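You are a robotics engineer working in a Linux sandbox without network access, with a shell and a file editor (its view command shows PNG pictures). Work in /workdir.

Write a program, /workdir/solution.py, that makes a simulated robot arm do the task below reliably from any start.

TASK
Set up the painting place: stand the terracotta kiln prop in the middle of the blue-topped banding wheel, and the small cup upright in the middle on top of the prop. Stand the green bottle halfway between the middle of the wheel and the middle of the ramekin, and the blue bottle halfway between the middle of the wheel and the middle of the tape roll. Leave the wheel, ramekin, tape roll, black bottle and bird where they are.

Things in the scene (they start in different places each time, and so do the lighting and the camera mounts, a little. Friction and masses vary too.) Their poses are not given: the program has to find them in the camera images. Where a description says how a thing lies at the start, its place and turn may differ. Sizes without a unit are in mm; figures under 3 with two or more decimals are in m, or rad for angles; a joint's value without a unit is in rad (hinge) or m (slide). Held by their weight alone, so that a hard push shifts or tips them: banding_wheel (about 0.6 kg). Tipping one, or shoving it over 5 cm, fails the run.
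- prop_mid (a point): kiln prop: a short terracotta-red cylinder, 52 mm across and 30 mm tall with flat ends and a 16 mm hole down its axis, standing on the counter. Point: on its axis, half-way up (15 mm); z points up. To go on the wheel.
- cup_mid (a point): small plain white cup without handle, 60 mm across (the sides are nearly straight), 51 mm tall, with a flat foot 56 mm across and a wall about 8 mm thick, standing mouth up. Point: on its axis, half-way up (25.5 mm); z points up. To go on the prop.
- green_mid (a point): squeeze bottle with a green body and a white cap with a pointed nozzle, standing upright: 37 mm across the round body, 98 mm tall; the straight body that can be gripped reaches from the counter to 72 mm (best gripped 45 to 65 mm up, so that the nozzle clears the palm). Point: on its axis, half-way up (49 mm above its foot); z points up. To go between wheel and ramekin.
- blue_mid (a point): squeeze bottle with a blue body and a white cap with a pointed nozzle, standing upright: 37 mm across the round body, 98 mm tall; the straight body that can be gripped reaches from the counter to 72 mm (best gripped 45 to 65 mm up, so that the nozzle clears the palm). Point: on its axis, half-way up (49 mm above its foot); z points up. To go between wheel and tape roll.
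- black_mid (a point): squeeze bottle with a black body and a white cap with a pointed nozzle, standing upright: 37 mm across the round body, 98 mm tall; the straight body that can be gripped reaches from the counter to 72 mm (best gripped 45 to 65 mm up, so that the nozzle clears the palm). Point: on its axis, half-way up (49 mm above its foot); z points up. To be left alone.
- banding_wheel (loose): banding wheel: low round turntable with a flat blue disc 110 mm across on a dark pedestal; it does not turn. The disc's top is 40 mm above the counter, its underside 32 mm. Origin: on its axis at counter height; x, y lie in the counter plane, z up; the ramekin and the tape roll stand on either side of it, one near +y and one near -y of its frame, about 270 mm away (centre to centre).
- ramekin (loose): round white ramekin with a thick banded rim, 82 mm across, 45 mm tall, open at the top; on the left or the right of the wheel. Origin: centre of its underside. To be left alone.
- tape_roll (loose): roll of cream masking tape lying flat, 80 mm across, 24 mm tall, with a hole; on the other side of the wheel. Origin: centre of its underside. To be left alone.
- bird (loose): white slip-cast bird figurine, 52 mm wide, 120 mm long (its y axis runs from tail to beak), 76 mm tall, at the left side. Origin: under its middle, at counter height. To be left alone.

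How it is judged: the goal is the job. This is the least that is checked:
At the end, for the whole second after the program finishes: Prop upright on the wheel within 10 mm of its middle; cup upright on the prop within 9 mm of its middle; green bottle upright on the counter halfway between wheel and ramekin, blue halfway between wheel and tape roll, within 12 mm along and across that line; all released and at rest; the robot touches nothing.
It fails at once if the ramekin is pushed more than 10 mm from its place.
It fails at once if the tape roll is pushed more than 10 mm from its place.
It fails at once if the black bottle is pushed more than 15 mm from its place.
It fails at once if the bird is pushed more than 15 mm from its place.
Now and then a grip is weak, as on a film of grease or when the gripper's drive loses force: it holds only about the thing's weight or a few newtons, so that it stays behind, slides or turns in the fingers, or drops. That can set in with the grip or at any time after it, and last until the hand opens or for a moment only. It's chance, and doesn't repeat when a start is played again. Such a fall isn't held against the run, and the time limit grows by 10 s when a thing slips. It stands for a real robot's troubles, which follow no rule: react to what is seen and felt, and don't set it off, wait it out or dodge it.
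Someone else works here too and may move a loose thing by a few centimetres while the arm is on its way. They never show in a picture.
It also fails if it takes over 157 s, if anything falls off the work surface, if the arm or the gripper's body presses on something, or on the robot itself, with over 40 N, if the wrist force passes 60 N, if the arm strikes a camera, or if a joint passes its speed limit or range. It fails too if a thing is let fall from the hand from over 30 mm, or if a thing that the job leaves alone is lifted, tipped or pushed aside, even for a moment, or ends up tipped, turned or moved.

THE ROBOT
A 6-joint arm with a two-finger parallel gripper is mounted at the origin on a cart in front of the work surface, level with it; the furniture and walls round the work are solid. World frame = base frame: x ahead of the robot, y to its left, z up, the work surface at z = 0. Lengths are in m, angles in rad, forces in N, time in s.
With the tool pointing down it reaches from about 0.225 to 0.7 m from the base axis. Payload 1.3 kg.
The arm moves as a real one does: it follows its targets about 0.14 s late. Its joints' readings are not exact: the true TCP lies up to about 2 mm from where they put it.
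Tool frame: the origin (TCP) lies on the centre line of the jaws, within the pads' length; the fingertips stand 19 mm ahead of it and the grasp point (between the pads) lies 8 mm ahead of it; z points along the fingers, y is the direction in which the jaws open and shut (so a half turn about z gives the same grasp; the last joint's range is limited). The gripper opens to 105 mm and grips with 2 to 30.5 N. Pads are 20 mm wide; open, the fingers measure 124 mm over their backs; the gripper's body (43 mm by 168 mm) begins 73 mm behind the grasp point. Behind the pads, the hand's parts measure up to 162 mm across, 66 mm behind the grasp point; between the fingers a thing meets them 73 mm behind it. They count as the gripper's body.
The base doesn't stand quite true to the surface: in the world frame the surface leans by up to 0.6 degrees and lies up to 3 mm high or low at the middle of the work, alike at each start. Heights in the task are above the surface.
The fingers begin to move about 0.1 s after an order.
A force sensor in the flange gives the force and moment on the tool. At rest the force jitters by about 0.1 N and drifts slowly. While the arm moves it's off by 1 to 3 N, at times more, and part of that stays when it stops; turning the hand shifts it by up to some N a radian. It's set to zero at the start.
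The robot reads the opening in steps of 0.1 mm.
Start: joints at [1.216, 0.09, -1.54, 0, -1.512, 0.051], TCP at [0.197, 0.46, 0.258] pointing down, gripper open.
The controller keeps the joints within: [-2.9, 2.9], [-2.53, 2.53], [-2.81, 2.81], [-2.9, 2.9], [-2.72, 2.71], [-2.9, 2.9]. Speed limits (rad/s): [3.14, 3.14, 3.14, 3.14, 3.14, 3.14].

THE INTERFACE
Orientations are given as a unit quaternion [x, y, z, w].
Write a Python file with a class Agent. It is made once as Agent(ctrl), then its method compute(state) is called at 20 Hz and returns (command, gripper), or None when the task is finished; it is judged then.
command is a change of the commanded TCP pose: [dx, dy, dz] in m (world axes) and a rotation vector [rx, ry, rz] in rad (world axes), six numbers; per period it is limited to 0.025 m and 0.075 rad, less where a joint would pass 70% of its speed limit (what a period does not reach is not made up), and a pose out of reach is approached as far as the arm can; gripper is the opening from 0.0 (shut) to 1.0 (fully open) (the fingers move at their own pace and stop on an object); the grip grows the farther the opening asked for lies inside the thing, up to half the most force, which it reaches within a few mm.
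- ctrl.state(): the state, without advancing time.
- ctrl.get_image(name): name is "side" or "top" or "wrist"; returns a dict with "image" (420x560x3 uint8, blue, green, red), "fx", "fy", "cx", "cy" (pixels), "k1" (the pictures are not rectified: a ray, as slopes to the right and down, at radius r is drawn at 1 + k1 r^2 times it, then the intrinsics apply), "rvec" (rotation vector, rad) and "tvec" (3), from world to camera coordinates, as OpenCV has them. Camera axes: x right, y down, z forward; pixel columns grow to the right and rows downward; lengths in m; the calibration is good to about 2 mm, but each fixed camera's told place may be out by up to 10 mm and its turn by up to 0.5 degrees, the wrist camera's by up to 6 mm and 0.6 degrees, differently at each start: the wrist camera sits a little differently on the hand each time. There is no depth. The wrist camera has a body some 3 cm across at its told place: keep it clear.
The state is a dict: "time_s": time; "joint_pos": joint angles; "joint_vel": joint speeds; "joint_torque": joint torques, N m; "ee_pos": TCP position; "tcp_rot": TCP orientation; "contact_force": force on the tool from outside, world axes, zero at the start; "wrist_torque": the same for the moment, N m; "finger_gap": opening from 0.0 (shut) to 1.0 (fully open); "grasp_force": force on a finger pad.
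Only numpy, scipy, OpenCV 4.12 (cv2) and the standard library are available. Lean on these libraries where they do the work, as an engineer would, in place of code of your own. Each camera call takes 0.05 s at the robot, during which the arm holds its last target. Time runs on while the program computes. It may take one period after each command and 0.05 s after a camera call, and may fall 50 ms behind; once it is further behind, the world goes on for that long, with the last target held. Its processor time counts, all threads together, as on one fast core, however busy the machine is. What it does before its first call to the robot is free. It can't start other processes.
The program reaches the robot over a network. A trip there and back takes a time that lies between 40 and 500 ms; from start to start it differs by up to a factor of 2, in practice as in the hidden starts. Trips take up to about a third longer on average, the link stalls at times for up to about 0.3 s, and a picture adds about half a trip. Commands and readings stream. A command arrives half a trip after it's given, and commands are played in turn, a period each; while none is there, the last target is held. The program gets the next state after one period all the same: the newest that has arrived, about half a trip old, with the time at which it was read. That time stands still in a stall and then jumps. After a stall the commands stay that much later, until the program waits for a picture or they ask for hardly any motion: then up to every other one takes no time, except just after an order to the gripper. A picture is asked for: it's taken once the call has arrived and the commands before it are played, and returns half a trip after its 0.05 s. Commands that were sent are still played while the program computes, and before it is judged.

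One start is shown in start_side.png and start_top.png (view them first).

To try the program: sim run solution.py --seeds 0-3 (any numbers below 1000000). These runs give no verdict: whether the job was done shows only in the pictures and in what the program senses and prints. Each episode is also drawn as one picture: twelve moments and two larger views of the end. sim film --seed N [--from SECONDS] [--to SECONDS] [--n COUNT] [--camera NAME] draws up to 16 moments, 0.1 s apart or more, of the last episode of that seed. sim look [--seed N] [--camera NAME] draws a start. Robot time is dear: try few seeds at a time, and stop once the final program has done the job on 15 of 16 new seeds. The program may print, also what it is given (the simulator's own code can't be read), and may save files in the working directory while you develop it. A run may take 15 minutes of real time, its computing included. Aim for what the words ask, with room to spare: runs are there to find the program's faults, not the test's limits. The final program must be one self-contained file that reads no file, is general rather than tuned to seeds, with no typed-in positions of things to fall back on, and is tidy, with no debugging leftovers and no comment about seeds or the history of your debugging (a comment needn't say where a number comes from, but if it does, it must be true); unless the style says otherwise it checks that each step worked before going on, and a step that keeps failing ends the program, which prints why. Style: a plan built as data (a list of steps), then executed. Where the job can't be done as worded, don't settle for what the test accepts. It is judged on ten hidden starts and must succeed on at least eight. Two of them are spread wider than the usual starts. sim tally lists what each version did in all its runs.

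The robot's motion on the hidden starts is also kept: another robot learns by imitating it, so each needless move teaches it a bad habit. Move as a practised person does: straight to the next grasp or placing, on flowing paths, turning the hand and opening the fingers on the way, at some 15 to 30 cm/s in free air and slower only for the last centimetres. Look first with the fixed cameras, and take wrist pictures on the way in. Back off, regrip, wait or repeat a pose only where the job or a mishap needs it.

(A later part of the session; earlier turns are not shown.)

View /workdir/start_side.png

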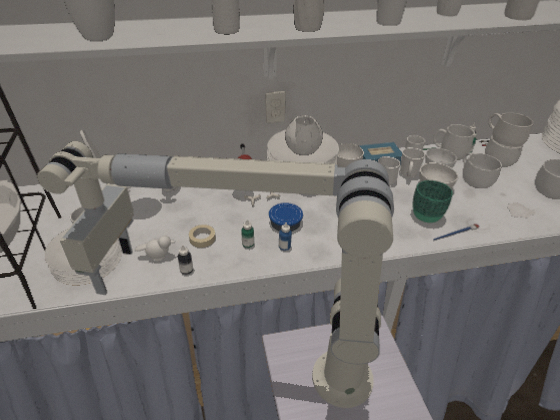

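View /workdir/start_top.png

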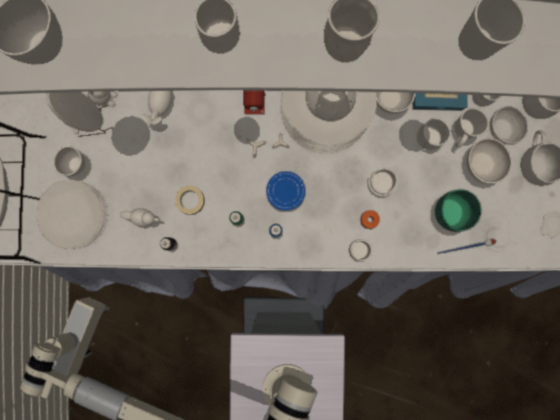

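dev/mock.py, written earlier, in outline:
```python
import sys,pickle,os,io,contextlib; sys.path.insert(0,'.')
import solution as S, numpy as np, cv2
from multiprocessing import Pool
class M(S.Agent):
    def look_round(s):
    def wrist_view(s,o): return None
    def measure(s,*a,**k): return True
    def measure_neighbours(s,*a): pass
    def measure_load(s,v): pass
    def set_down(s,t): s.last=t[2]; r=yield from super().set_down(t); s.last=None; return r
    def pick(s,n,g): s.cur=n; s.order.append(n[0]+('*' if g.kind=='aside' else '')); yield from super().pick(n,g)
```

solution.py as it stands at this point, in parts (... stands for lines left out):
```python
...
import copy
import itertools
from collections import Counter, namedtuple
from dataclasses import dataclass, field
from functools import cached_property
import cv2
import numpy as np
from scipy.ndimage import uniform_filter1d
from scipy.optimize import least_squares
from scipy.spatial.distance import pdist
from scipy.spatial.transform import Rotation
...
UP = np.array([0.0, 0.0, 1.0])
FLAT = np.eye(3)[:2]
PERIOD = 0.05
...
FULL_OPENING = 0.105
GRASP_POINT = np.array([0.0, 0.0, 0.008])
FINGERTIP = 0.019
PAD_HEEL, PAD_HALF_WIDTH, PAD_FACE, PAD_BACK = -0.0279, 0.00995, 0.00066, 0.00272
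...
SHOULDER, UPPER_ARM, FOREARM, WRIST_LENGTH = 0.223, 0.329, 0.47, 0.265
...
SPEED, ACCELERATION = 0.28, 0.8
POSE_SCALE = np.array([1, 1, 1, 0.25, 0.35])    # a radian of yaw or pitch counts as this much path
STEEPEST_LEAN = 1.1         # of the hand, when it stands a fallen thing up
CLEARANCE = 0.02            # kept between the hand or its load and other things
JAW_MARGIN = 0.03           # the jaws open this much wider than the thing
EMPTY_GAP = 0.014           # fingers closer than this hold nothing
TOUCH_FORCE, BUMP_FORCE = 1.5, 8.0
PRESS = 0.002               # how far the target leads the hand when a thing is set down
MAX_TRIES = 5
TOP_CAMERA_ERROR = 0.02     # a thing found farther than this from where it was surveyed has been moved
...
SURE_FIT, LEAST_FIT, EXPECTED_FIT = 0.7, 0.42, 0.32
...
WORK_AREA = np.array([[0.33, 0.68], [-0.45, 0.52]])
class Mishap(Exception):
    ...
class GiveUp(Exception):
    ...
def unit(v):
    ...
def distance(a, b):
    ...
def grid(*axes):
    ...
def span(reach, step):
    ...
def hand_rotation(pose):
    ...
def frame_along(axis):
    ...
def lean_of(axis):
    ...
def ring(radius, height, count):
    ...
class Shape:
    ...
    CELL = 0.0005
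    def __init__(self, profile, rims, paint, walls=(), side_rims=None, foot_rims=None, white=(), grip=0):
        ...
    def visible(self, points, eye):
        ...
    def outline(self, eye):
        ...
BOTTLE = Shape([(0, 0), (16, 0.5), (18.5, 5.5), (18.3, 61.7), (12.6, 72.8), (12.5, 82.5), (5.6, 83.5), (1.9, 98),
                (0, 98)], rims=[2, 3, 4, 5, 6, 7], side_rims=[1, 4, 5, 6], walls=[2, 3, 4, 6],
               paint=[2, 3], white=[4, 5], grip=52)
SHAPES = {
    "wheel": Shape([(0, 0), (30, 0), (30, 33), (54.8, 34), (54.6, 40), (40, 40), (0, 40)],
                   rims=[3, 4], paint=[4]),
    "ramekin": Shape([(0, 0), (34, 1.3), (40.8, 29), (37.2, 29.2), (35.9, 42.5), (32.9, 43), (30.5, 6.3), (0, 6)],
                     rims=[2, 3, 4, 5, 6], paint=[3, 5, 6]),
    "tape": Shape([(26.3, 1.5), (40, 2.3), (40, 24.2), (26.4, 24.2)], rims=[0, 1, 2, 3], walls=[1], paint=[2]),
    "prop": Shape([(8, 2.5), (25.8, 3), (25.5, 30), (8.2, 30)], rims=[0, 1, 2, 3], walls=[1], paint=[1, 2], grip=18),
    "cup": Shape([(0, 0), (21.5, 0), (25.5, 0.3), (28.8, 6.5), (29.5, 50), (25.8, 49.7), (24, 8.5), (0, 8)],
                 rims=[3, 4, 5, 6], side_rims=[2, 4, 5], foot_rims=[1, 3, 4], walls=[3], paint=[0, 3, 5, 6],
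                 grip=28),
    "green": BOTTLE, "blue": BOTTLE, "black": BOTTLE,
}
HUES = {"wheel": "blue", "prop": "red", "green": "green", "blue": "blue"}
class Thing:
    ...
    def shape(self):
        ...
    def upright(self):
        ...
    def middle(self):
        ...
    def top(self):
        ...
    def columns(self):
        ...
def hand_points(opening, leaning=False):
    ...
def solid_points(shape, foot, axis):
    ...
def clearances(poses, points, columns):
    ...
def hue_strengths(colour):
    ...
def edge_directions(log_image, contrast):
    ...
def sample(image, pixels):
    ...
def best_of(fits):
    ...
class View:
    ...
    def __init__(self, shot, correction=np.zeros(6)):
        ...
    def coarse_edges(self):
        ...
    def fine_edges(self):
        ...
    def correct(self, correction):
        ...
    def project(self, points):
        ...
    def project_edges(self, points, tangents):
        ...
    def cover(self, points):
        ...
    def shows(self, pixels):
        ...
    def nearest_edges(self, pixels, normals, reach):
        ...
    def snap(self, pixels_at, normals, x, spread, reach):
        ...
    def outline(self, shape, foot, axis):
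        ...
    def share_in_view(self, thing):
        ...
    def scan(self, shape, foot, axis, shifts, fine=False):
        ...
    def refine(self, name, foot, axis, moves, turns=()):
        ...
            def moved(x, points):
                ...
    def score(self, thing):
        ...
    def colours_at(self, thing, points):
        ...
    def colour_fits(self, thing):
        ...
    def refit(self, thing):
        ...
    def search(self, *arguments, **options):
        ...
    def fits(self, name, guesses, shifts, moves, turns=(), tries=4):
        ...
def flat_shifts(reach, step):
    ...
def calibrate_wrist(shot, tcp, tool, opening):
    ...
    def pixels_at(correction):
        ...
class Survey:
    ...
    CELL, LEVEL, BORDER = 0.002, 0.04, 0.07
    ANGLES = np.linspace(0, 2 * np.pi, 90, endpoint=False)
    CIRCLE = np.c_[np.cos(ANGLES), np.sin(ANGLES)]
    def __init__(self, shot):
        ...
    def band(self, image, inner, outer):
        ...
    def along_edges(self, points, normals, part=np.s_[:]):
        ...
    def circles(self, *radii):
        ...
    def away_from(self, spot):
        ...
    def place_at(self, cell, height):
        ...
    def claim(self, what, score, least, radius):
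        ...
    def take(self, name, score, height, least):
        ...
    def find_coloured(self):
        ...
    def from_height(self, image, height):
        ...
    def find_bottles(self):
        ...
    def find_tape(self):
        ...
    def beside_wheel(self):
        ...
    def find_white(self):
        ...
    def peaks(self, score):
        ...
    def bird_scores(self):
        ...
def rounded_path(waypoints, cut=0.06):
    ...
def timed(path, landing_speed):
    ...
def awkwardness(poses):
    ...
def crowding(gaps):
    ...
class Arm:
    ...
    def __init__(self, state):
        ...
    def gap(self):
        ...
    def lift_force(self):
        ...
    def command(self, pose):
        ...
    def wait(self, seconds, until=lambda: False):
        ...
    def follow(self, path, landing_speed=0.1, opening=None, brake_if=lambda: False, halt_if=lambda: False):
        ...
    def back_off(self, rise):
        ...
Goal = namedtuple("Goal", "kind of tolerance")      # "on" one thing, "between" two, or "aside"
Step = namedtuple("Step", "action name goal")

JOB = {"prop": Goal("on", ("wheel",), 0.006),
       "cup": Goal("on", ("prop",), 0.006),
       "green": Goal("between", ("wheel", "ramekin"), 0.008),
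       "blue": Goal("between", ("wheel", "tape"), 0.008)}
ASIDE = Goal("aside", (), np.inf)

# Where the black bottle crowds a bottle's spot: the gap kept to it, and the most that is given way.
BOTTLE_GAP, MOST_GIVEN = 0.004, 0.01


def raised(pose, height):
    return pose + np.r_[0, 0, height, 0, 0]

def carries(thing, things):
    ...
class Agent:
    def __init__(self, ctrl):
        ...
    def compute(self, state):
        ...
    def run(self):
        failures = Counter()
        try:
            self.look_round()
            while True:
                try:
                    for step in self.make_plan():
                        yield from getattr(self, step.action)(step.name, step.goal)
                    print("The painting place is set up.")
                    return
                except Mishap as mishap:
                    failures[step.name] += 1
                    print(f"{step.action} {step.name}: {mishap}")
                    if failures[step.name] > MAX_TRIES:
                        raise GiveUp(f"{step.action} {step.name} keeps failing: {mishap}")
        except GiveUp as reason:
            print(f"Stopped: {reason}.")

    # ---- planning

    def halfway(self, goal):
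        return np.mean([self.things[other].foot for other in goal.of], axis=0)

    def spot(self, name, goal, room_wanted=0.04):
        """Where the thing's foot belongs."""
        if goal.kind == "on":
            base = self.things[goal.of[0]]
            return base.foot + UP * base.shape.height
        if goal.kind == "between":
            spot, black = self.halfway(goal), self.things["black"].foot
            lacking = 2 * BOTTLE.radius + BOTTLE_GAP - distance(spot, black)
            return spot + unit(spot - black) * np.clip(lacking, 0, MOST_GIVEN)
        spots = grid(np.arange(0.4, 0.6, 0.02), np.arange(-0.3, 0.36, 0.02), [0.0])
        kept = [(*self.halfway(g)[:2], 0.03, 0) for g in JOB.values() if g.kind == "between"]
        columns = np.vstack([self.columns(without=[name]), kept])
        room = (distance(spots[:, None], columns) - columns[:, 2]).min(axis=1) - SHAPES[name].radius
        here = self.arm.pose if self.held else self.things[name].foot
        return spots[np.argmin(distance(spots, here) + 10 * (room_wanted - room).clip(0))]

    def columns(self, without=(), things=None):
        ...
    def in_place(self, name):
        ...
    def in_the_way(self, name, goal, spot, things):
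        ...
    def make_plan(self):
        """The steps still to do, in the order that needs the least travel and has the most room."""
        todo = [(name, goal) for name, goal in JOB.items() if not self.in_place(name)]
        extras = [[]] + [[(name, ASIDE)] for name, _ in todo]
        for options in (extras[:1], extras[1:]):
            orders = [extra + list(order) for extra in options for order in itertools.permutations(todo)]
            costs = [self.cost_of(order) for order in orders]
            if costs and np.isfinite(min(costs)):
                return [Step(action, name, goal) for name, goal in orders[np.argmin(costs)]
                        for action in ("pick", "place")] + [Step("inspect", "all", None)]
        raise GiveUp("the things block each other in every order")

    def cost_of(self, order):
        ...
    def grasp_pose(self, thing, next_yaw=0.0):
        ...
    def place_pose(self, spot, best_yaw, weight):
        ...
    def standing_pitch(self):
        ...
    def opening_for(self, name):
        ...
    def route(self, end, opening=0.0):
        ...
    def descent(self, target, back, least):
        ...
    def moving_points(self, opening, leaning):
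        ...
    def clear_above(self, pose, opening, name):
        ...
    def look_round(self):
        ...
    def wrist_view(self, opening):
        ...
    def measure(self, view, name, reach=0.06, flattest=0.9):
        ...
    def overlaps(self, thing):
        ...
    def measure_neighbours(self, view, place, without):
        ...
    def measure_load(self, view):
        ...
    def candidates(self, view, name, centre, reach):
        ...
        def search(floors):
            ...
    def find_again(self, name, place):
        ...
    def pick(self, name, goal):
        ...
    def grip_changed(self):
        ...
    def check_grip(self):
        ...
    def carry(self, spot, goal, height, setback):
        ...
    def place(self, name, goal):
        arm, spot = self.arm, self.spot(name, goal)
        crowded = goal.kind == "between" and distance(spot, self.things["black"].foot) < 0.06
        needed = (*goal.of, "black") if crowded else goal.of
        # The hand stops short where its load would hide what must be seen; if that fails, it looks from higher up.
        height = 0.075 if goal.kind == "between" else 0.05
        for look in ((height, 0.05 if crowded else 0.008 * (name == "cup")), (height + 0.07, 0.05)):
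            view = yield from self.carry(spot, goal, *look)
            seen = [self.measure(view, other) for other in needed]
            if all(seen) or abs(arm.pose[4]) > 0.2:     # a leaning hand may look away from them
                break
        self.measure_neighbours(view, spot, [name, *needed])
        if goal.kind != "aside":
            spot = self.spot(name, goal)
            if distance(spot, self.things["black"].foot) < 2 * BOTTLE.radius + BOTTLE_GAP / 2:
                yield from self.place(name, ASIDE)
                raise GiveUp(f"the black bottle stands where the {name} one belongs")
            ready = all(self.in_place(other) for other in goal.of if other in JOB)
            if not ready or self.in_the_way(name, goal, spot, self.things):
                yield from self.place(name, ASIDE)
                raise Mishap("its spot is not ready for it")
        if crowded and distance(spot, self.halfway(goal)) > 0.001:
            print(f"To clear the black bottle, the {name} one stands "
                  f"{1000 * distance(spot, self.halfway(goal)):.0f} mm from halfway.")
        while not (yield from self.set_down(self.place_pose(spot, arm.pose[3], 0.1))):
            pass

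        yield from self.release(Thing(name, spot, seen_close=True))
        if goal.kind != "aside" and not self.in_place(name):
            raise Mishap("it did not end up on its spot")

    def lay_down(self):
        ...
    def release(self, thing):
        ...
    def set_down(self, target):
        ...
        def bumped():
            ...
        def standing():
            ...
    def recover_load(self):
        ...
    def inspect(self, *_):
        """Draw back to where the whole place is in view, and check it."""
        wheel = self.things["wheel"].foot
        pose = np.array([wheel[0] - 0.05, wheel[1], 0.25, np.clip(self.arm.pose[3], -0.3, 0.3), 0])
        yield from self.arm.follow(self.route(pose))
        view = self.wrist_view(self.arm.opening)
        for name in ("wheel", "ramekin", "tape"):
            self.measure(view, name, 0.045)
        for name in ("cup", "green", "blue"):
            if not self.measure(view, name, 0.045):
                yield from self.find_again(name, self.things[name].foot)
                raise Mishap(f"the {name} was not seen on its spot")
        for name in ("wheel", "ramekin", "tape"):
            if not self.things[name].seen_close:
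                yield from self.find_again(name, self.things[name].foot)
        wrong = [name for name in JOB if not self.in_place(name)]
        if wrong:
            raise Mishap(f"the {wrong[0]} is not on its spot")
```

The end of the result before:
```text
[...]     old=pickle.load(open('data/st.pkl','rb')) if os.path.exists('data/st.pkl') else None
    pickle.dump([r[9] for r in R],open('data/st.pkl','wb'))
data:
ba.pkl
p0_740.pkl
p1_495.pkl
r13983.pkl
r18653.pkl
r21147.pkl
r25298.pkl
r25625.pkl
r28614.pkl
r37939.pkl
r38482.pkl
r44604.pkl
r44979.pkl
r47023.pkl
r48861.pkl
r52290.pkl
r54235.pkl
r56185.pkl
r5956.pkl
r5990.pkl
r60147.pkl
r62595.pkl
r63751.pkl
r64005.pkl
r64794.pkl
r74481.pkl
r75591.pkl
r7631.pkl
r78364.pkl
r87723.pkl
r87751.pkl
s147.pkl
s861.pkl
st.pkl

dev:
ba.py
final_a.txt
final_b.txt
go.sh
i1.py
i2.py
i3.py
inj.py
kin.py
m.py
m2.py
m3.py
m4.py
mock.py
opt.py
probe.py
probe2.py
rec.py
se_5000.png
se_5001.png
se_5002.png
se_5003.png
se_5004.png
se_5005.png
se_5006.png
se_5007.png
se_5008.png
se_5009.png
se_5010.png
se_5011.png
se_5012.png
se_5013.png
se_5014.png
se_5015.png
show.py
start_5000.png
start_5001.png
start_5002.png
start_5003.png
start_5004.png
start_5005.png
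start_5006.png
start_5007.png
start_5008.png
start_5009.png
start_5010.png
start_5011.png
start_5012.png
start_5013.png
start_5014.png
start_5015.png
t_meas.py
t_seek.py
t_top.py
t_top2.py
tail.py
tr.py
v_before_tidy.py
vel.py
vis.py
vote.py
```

```bash
cd /workdir && sim film --seed 5001 --camera wrist --n 12 --from 9.6 --to 11.8; python3 - <<'E'
import sys,pickle; sys.path.insert(0,'.')
import solution as S, numpy as np, cv2
base=pickle.load(open('data/p1_495.pkl','rb'))
def gap(f):
    v=S.Survey(dict(base['top'],image=cv2.imread(f)))
    bird=np.array(v.columns[-4:]); T=v.things
    return min((S.distance(bird,(T['wheel'].foot+T[o].foot)/2)-bird[:,2]).min()-.0185 for o in('tape','ramekin'))*1000
print({k:round(gap(f'dev/start_{k}.png')) for k in range(5000,5016)})
g=sorted((round(gap(f'looks/top_{k}.png')),k) for k in range(2,144)); print(g[:12])
E
```

```text
picture: /workdir/pics/part_21_5001.png
{5000: 160, 5001: -18, 5002: 246, 5003: 212, 5004: 190, 5005: 234, 5006: 241, 5007: 256, 5008: 151, 5009: 273, 5010: 277, 5011: 191, 5012: 267, 5013: 229, 5014: 196, 5015: 280}
[(21, 48), (93, 13), (97, 7), (113, 47), (113, 143), (116, 95), (119, 30), (120, 105), (127, 17), (127, 60), (127, 71), (130, 63)]
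```

View /workdir/pics/part_21_5001.png

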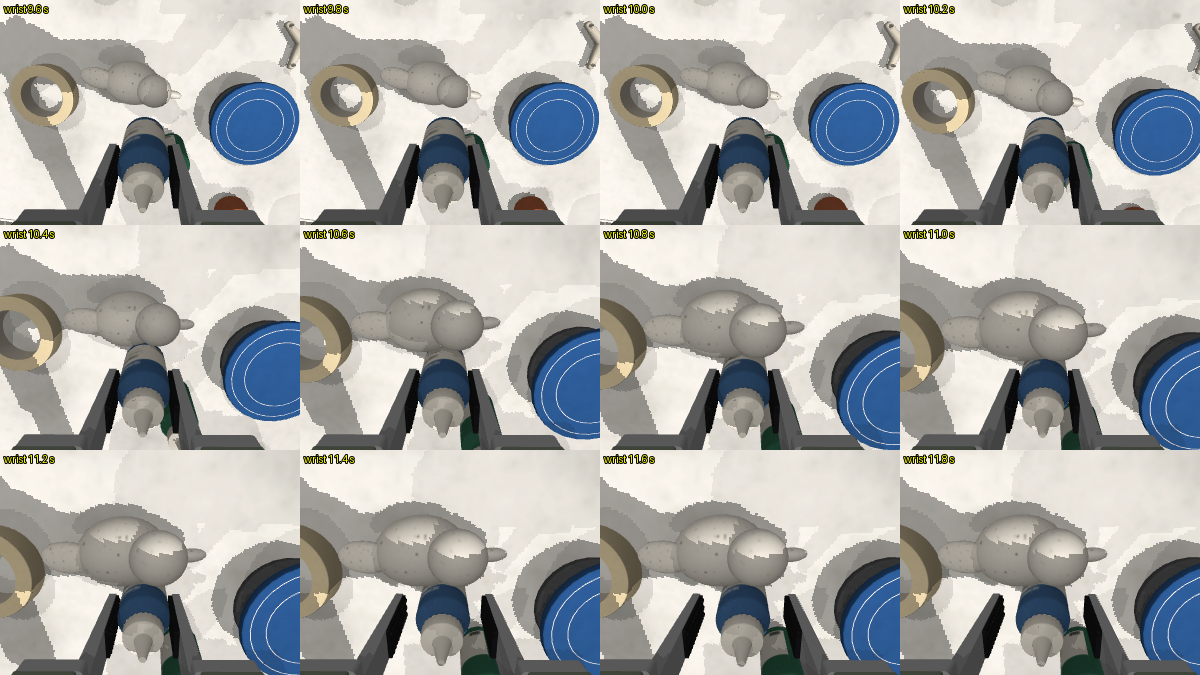

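```bash
cd /workdir && cp $(sim film --seed 5007 --camera wrist --n 16 --from 2 --to 32 | sed 's/picture: //') pics/z.png; cp $(sim film --seed 5007 --camera top --n 4 --from 12 --to 14.4 | sed 's/picture: //') pics/z2.png
```

View /workdir/pics/z.png

View /workdir/pics/z2.png

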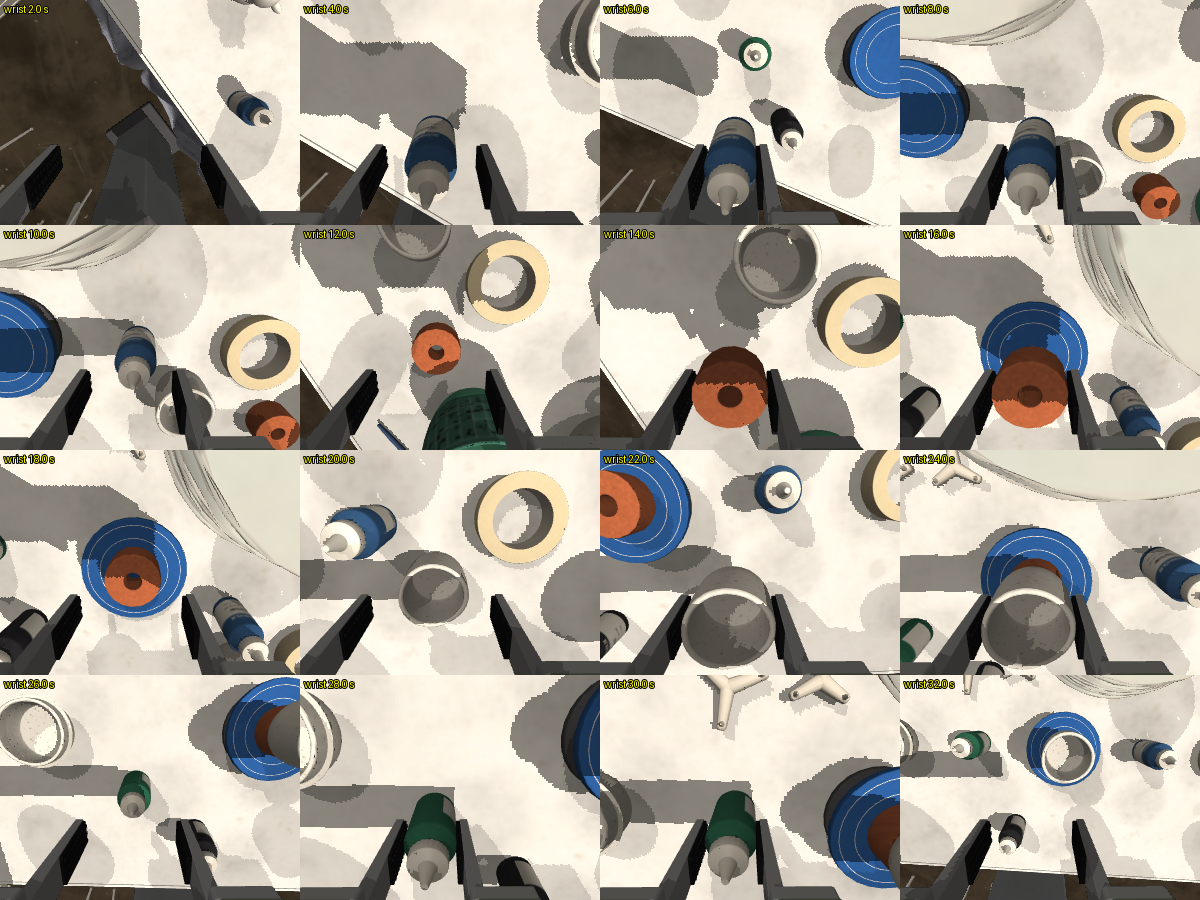

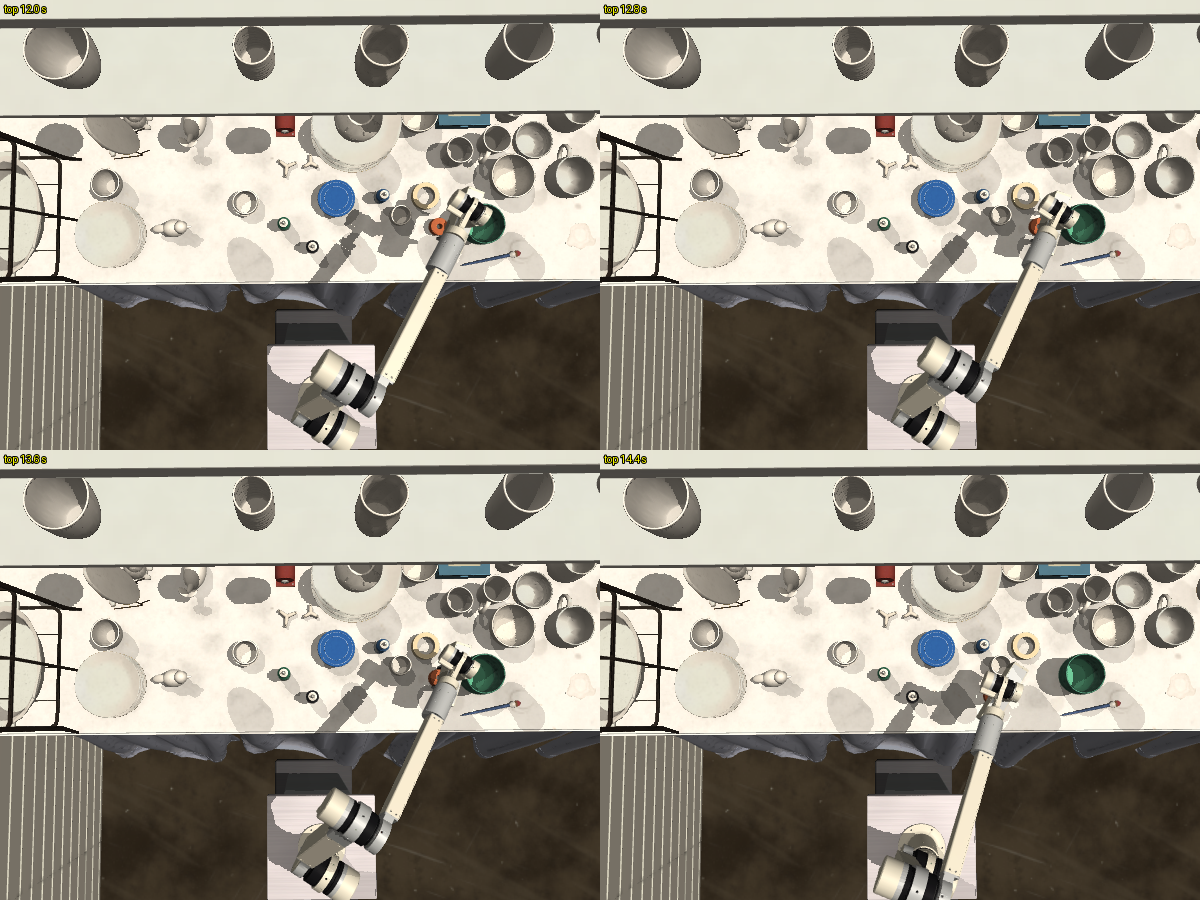

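```bash
cd /workdir && cp solution.py dev/v15.py && python3 - <<'E'
s=open('solution.py').read()
def rep(a,b):
    global s
    assert s.count(a)==1,(a,s.count(a))
    s=s.replace(a,b)
rep("# Where the black bottle crowds a bottle's spot: the gap kept to it, and the most that is given way.",
    "# Where a thing that must stay put crowds a bottle's spot: the gap kept to it, and the most that is given way.")
rep("""            spot, black = self.halfway(goal), self.things["black"].foot
            lacking = 2 * BOTTLE.radius + BOTTLE_GAP - distance(spot, black)
            return spot + unit(spot - black) * np.clip(lacking, 0, MOST_GIVEN)
""","""            gap, away = self.room_at(self.halfway(goal))
            return self.halfway(goal) + away * np.clip(BOTTLE_GAP - gap, 0, MOST_GIVEN)
""")
rep("""    def spot(self, name, goal, room_wanted=0.04):
""","""    def room_at(self, spot):
        \"\"\"The gap from a bottle on the spot to the nearest thing that must stay put, and the way away from it.\"\"\"
        columns = self.columns(without=JOB)
        gaps = distance(columns, spot) - columns[:, 2] - BOTTLE.radius
        return gaps.min(), unit(np.r_[spot[:2] - columns[gaps.argmin(), :2], 0])

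    def spot_taken(self, name, goal):
        return goal.kind == "between" and self.room_at(self.spot(name, goal))[0] < BOTTLE_GAP / 2

    def spot(self, name, goal, room_wanted=0.04):
""")
rep("""        todo = [(name, goal) for name, goal in JOB.items() if not self.in_place(name)]
""","""        todo = [(name, goal) for name, goal in JOB.items() if not (self.in_place(name) or self.spot_taken(name, goal))]
""")
rep("""            if distance(spot, self.things["black"].foot) < 2 * BOTTLE.radius + BOTTLE_GAP / 2:
                yield from self.place(name, ASIDE)
                raise GiveUp(f"the black bottle stands where the {name} one belongs")
            ready = all(self.in_place(other) for other in goal.of if other in JOB)
            if not ready or self.in_the_way(name, goal, spot, self.things):
""","""            ready = all(self.in_place(other) for other in goal.of if other in JOB)
            if not ready or self.spot_taken(name, goal) or self.in_the_way(name, goal, spot, self.things):
""")
rep("""        if crowded and distance(spot, self.halfway(goal)) > 0.001:
            print(f"To clear the black bottle, the {name} one stands "
""","""        if goal.kind == "between" and distance(spot, self.halfway(goal)) > 0.001:
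            print(f"Not as asked: to clear a thing that must stay put, the {name} bottle stands "
""")
rep("""        for name in ("wheel", "ramekin", "tape"):
            self.measure(view, name, 0.045)
        for name in ("cup", "green", "blue"):
            if not self.measure(view, name, 0.045):
""","""        for name in ("wheel", "ramekin", "tape", "black"):
            self.measure(view, name, 0.045)
        for name in ("cup", "green", "blue"):
            if self.in_place(name) and not self.measure(view, name, 0.045):
""")
rep("""        if wrong:
            raise Mishap(f"the {wrong[0]} is not on its spot")
""","""        for name in wrong:
            if not self.spot_taken(name, JOB[name]):
                raise Mishap(f"the {name} is not on its spot")
        if wrong:
            raise GiveUp(f"a thing that must stay put stands where the {wrong[0]} bottle belongs")
""")
open('solution.py','w').write(s)
E
awk 'length>120{print FNR": "length}' solution.py
for k in $(seq 5000 5015); do cp dev/start_$k.png looks/top_$k.png; done
python3 - <<'E'
import sys; sys.path.insert(0,'dev')
import mock, numpy as np
from multiprocessing import Pool
R=Pool(4).map(mock.run,list(range(2,144))+list(range(5000,5016)))
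for r in R:
    if r[2][0]<.005 or '*' in r[3] or r[7]!='The painting place is set up.': print(r[0],np.round(r[2][0],4),r[2][1:3],r[3],'T %.1f'%r[4],r[7])
print(len(R))
E
```

```text
118 -0.0117 ('prop', True) pgcb T 25.0 The painting place is set up.
124 0.0003 ('prop', True) pcgb T 24.1 The painting place is set up.
130 0.0041 ('green', True) pcbg T 23.8 Not as asked: to clear a thing that must stay put, the green bottle stands 9 mm from halfway.
The painting place is set up.
135 -0.0011 ('cup', True) pbgc T 24.8 The painting place is set up.
5001 0.0055 ('green', False) pgc T 17.8 Stopped: a thing that must stay put stands where the blue bottle belongs.
5005 -0.0002 ('prop', True) pgbc T 23.4 The painting place is set up.
158
```

```bash
cd /workdir && python3 - <<'E'
s=open('solution.py').read()
a="            if self.in_place(name) and not self.measure(view, name, 0.045):\n"
assert s.count(a)==1
s=s.replace(a,"            if not (self.spot_taken(name, JOB[name]) or self.measure(view, name, 0.045)):\n")
open('solution.py','w').write(s)
E
sim run solution.py --seeds 5001; sim tally | tail -1
```

```text
seed 5001: ran (26.83 s, 0.49 s of it while the program computed)
  peaks (forces smoothed over 0.04 s; joint_speed as a share of its limit): {'wrist_N': 6.21, 'joint_speed': 0.37}
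  printed:
    Stopped: a thing that must stay put stands where the blue bottle belongs.
seed 5001 drawn, picture: /workdir/pics/film_71_5001.png
1 run
version 16, solution.py as it stands: 1 runs, on seeds 5001; peak wrist force 6 N, highest fall 0 mm, largest shift of a thing to be left alone 0 mm
```

```bash
cd /workdir && sim run solution.py --seeds 7000-7007 2>&1 | tee dev/final_c.txt | grep -v drawn; sim tally | tail -1
```

```text
seed 7000: ran (35.62 s, 0.48 s of it while the program computed)
  peaks (forces smoothed over 0.04 s; joint_speed as a share of its limit): {'wrist_N': 8.76, 'joint_speed': 0.35}
  printed:
    The painting place is set up.
seed 7001: ran (35.64 s, 0.43 s of it while the program computed)
  peaks (forces smoothed over 0.04 s; joint_speed as a share of its limit): {'wrist_N': 6.38, 'joint_speed': 0.26}
  printed:
    The painting place is set up.
seed 7002: ran (37.93 s, 0.33 s of it while the program computed)
  peaks (forces smoothed over 0.04 s; joint_speed as a share of its limit): {'wrist_N': 6.27, 'joint_speed': 0.28}
  printed:
    place green: it slipped from the fingers
    The painting place is set up.
seed 7003: ran (29.49 s, 0.53 s of it while the program computed)
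  peaks (forces smoothed over 0.04 s; joint_speed as a share of its limit): {'wrist_N': 5.84, 'joint_speed': 0.32}
  printed:
    The painting place is set up.
seed 7004: ran (31.67 s, 0.22 s of it while the program computed)
  peaks (forces smoothed over 0.04 s; joint_speed as a share of its limit): {'wrist_N': 6.05, 'joint_speed': 0.27}
  printed:
    The painting place is set up.
seed 7005: ran (33.95 s, 0.45 s of it while the program computed)
  peaks (forces smoothed over 0.04 s; joint_speed as a share of its limit): {'wrist_N': 8.89, 'joint_speed': 0.26}; upsets: ['kiln_prop was moved 30 mm at 2.4 s']
  printed:
    The painting place is set up.
seed 7006: ran (35.41 s, 0.4 s of it while the program computed)
  peaks (forces smoothed over 0.04 s; joint_speed as a share of its limit): {'wrist_N': 6.7, 'joint_speed': 0.34}
  printed:
    The painting place is set up.
seed 7007: ran (34.26 s, 0.35 s of it while the program computed)
  peaks (forces smoothed over 0.04 s; joint_speed as a share of its limit): {'wrist_N': 5.97, 'joint_speed': 0.33}; upsets: ['kiln_prop was moved 20 mm at 3.6 s']
  printed:
    The painting place is set up.
8 run
version 16, solution.py as it stands: 9 runs, on seeds 5001,7000-7007; peak wrist force 9 N, highest fall 0 mm, largest shift of a thing to be left alone 0 mm
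```

```bash
cd /workdir && sim run solution.py --seeds 7008-7015 2>&1 | tee dev/final_d.txt | grep -v drawn; sim tally | tail -1; python3 - <<'E'
import cv2,glob,numpy as np
fs=sorted(glob.glob('pics/film_*_70??.png'),key=lambda f:f[-8:])
T=[]
for f in fs:
    t=cv2.resize(cv2.imread(f)[675:,:600],(440,330),interpolation=cv2.INTER_AREA); cv2.putText(t,f[-8:-4],(3,320),0,.7,(0,0,255),2); T.append(t)
cv2.imwrite('pics/z.png',np.vstack([np.hstack(T[i:i+4]) for i in range(0,16,4)]))
E
```

View /workdir/pics/z.png

```text
seed 7008: ran (32.24 s, 0.48 s of it while the program computed)
  peaks (forces smoothed over 0.04 s; joint_speed as a share of its limit): {'wrist_N': 8.74, 'joint_speed': 0.26}
  printed:
    The painting place is set up.
seed 7009: ran (30.92 s, 0.24 s of it while the program computed)
  peaks (forces smoothed over 0.04 s; joint_speed as a share of its limit): {'wrist_N': 5.39, 'joint_speed': 0.31}
  printed:
    The painting place is set up.
seed 7010: ran (32.42 s, 0.27 s of it while the program computed)
  peaks (forces smoothed over 0.04 s; joint_speed as a share of its limit): {'wrist_N': 9.82, 'joint_speed': 0.28}
  printed:
    The painting place is set up.
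seed 7011: ran (32.66 s, 0.42 s of it while the program computed)
  peaks (forces smoothed over 0.04 s; joint_speed as a share of its limit): {'wrist_N': 6.56, 'joint_speed': 0.22}; upsets: ['kiln_prop was moved 20 mm at 2.1 s']
  printed:
    The painting place is set up.
seed 7012: ran (31.84 s, 0.28 s of it while the program computed)
  peaks (forces smoothed over 0.04 s; joint_speed as a share of its limit): {'wrist_N': 4.82, 'joint_speed': 0.27}
  printed:
    The painting place is set up.
seed 7013: ran (34.69 s, 0.47 s of it while the program computed)
  peaks (forces smoothed over 0.04 s; joint_speed as a share of its limit): {'wrist_N': 6.35, 'joint_speed': 0.3}
  printed:
    The painting place is set up.
seed 7014: ran (31.27 s, 0.52 s of it while the program computed)
  peaks (forces smoothed over 0.04 s; joint_speed as a share of its limit): {'wrist_N': 6.64, 'joint_speed': 0.35}
  printed:
    The painting place is set up.
seed 7015: ran (31.56 s, 0.48 s of it while the program computed)
  peaks (forces smoothed over 0.04 s; joint_speed as a share of its limit): {'wrist_N': 7.54, 'joint_speed': 0.27}; upsets: ['kiln_prop was moved 25 mm at 2.3 s']
  printed:
    The painting place is set up.
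8 run
version 16, solution.py as it stands: 17 runs, on seeds 5001,7000-7015; peak wrist force 10 N, highest fall 0 mm, largest shift of a thing to be left alone 0 mm
```

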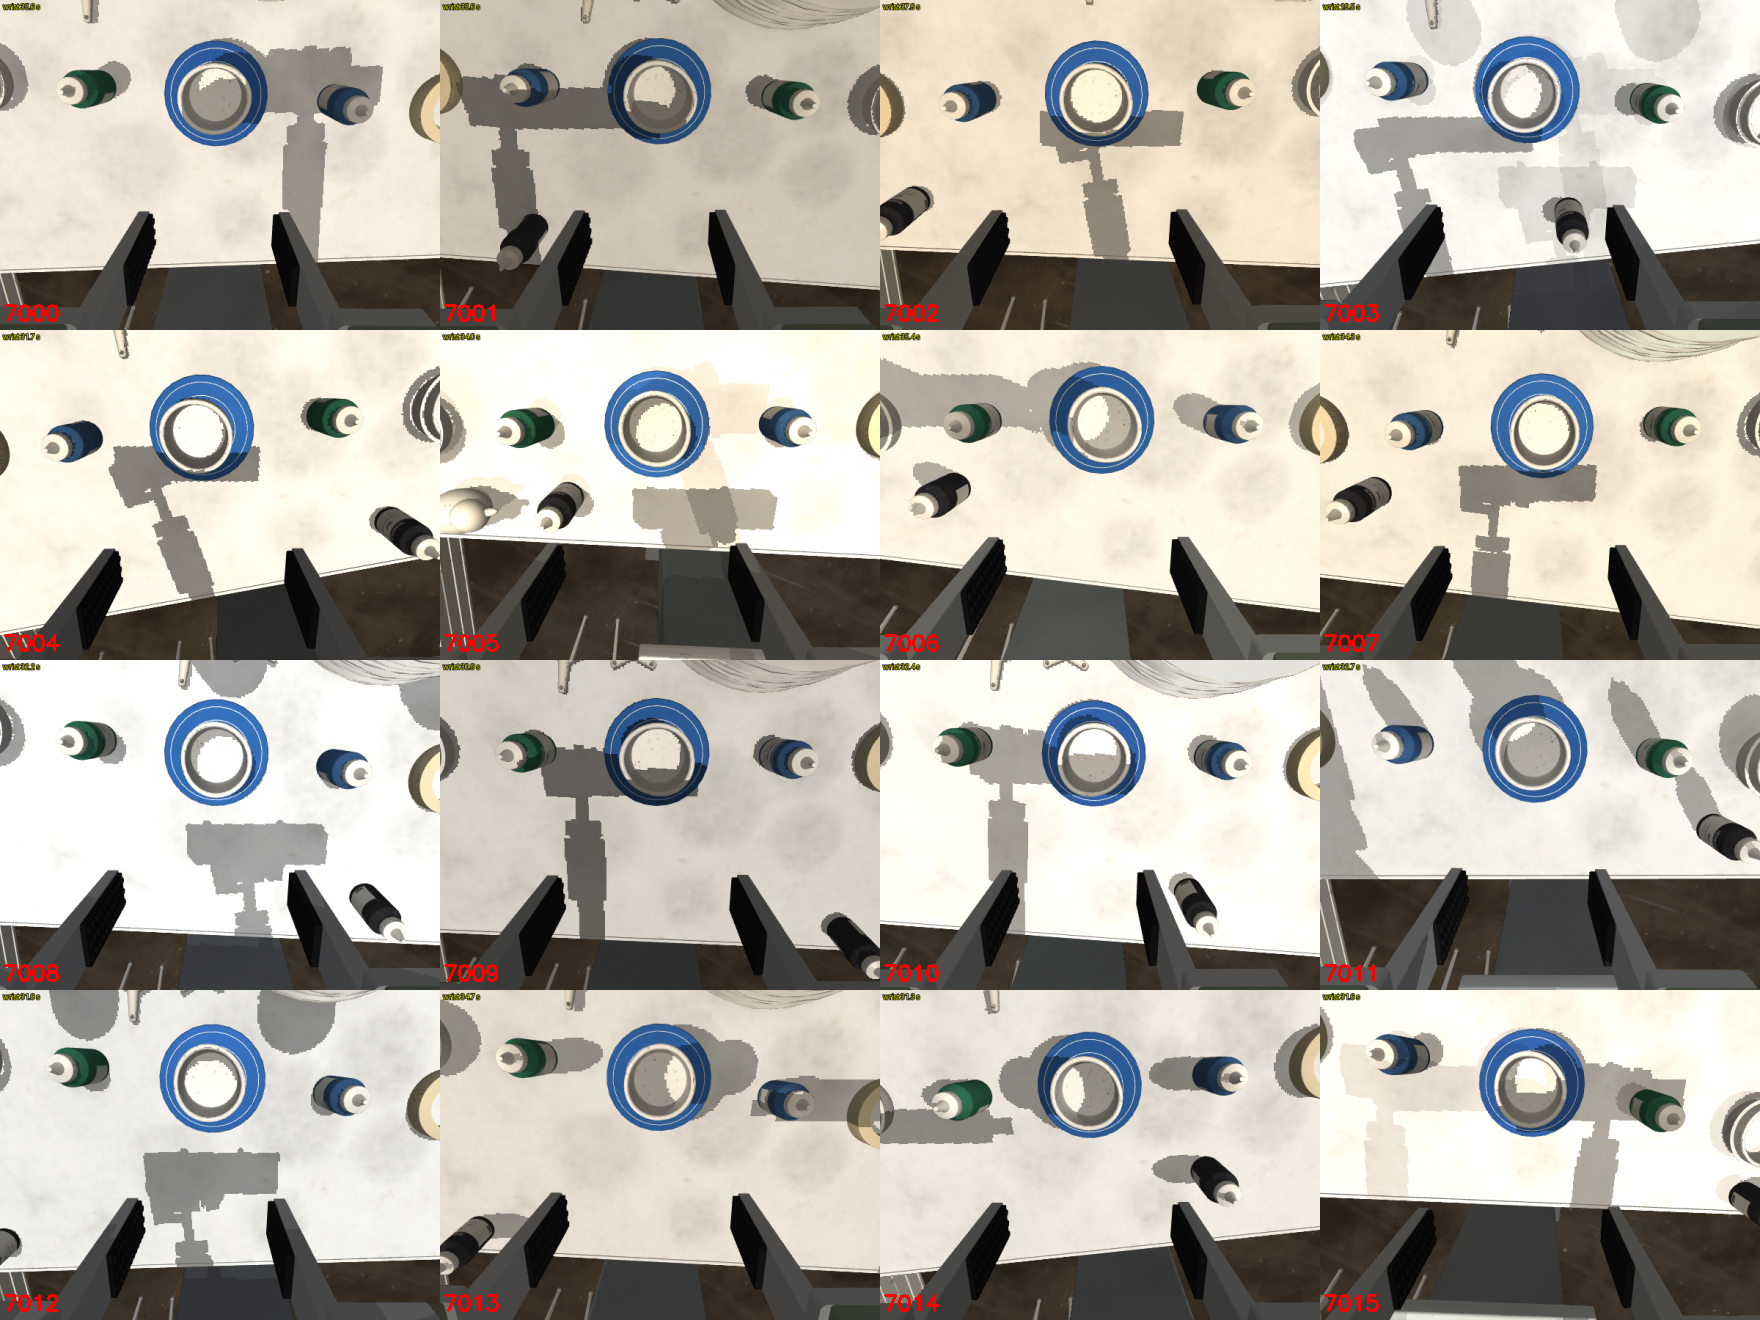

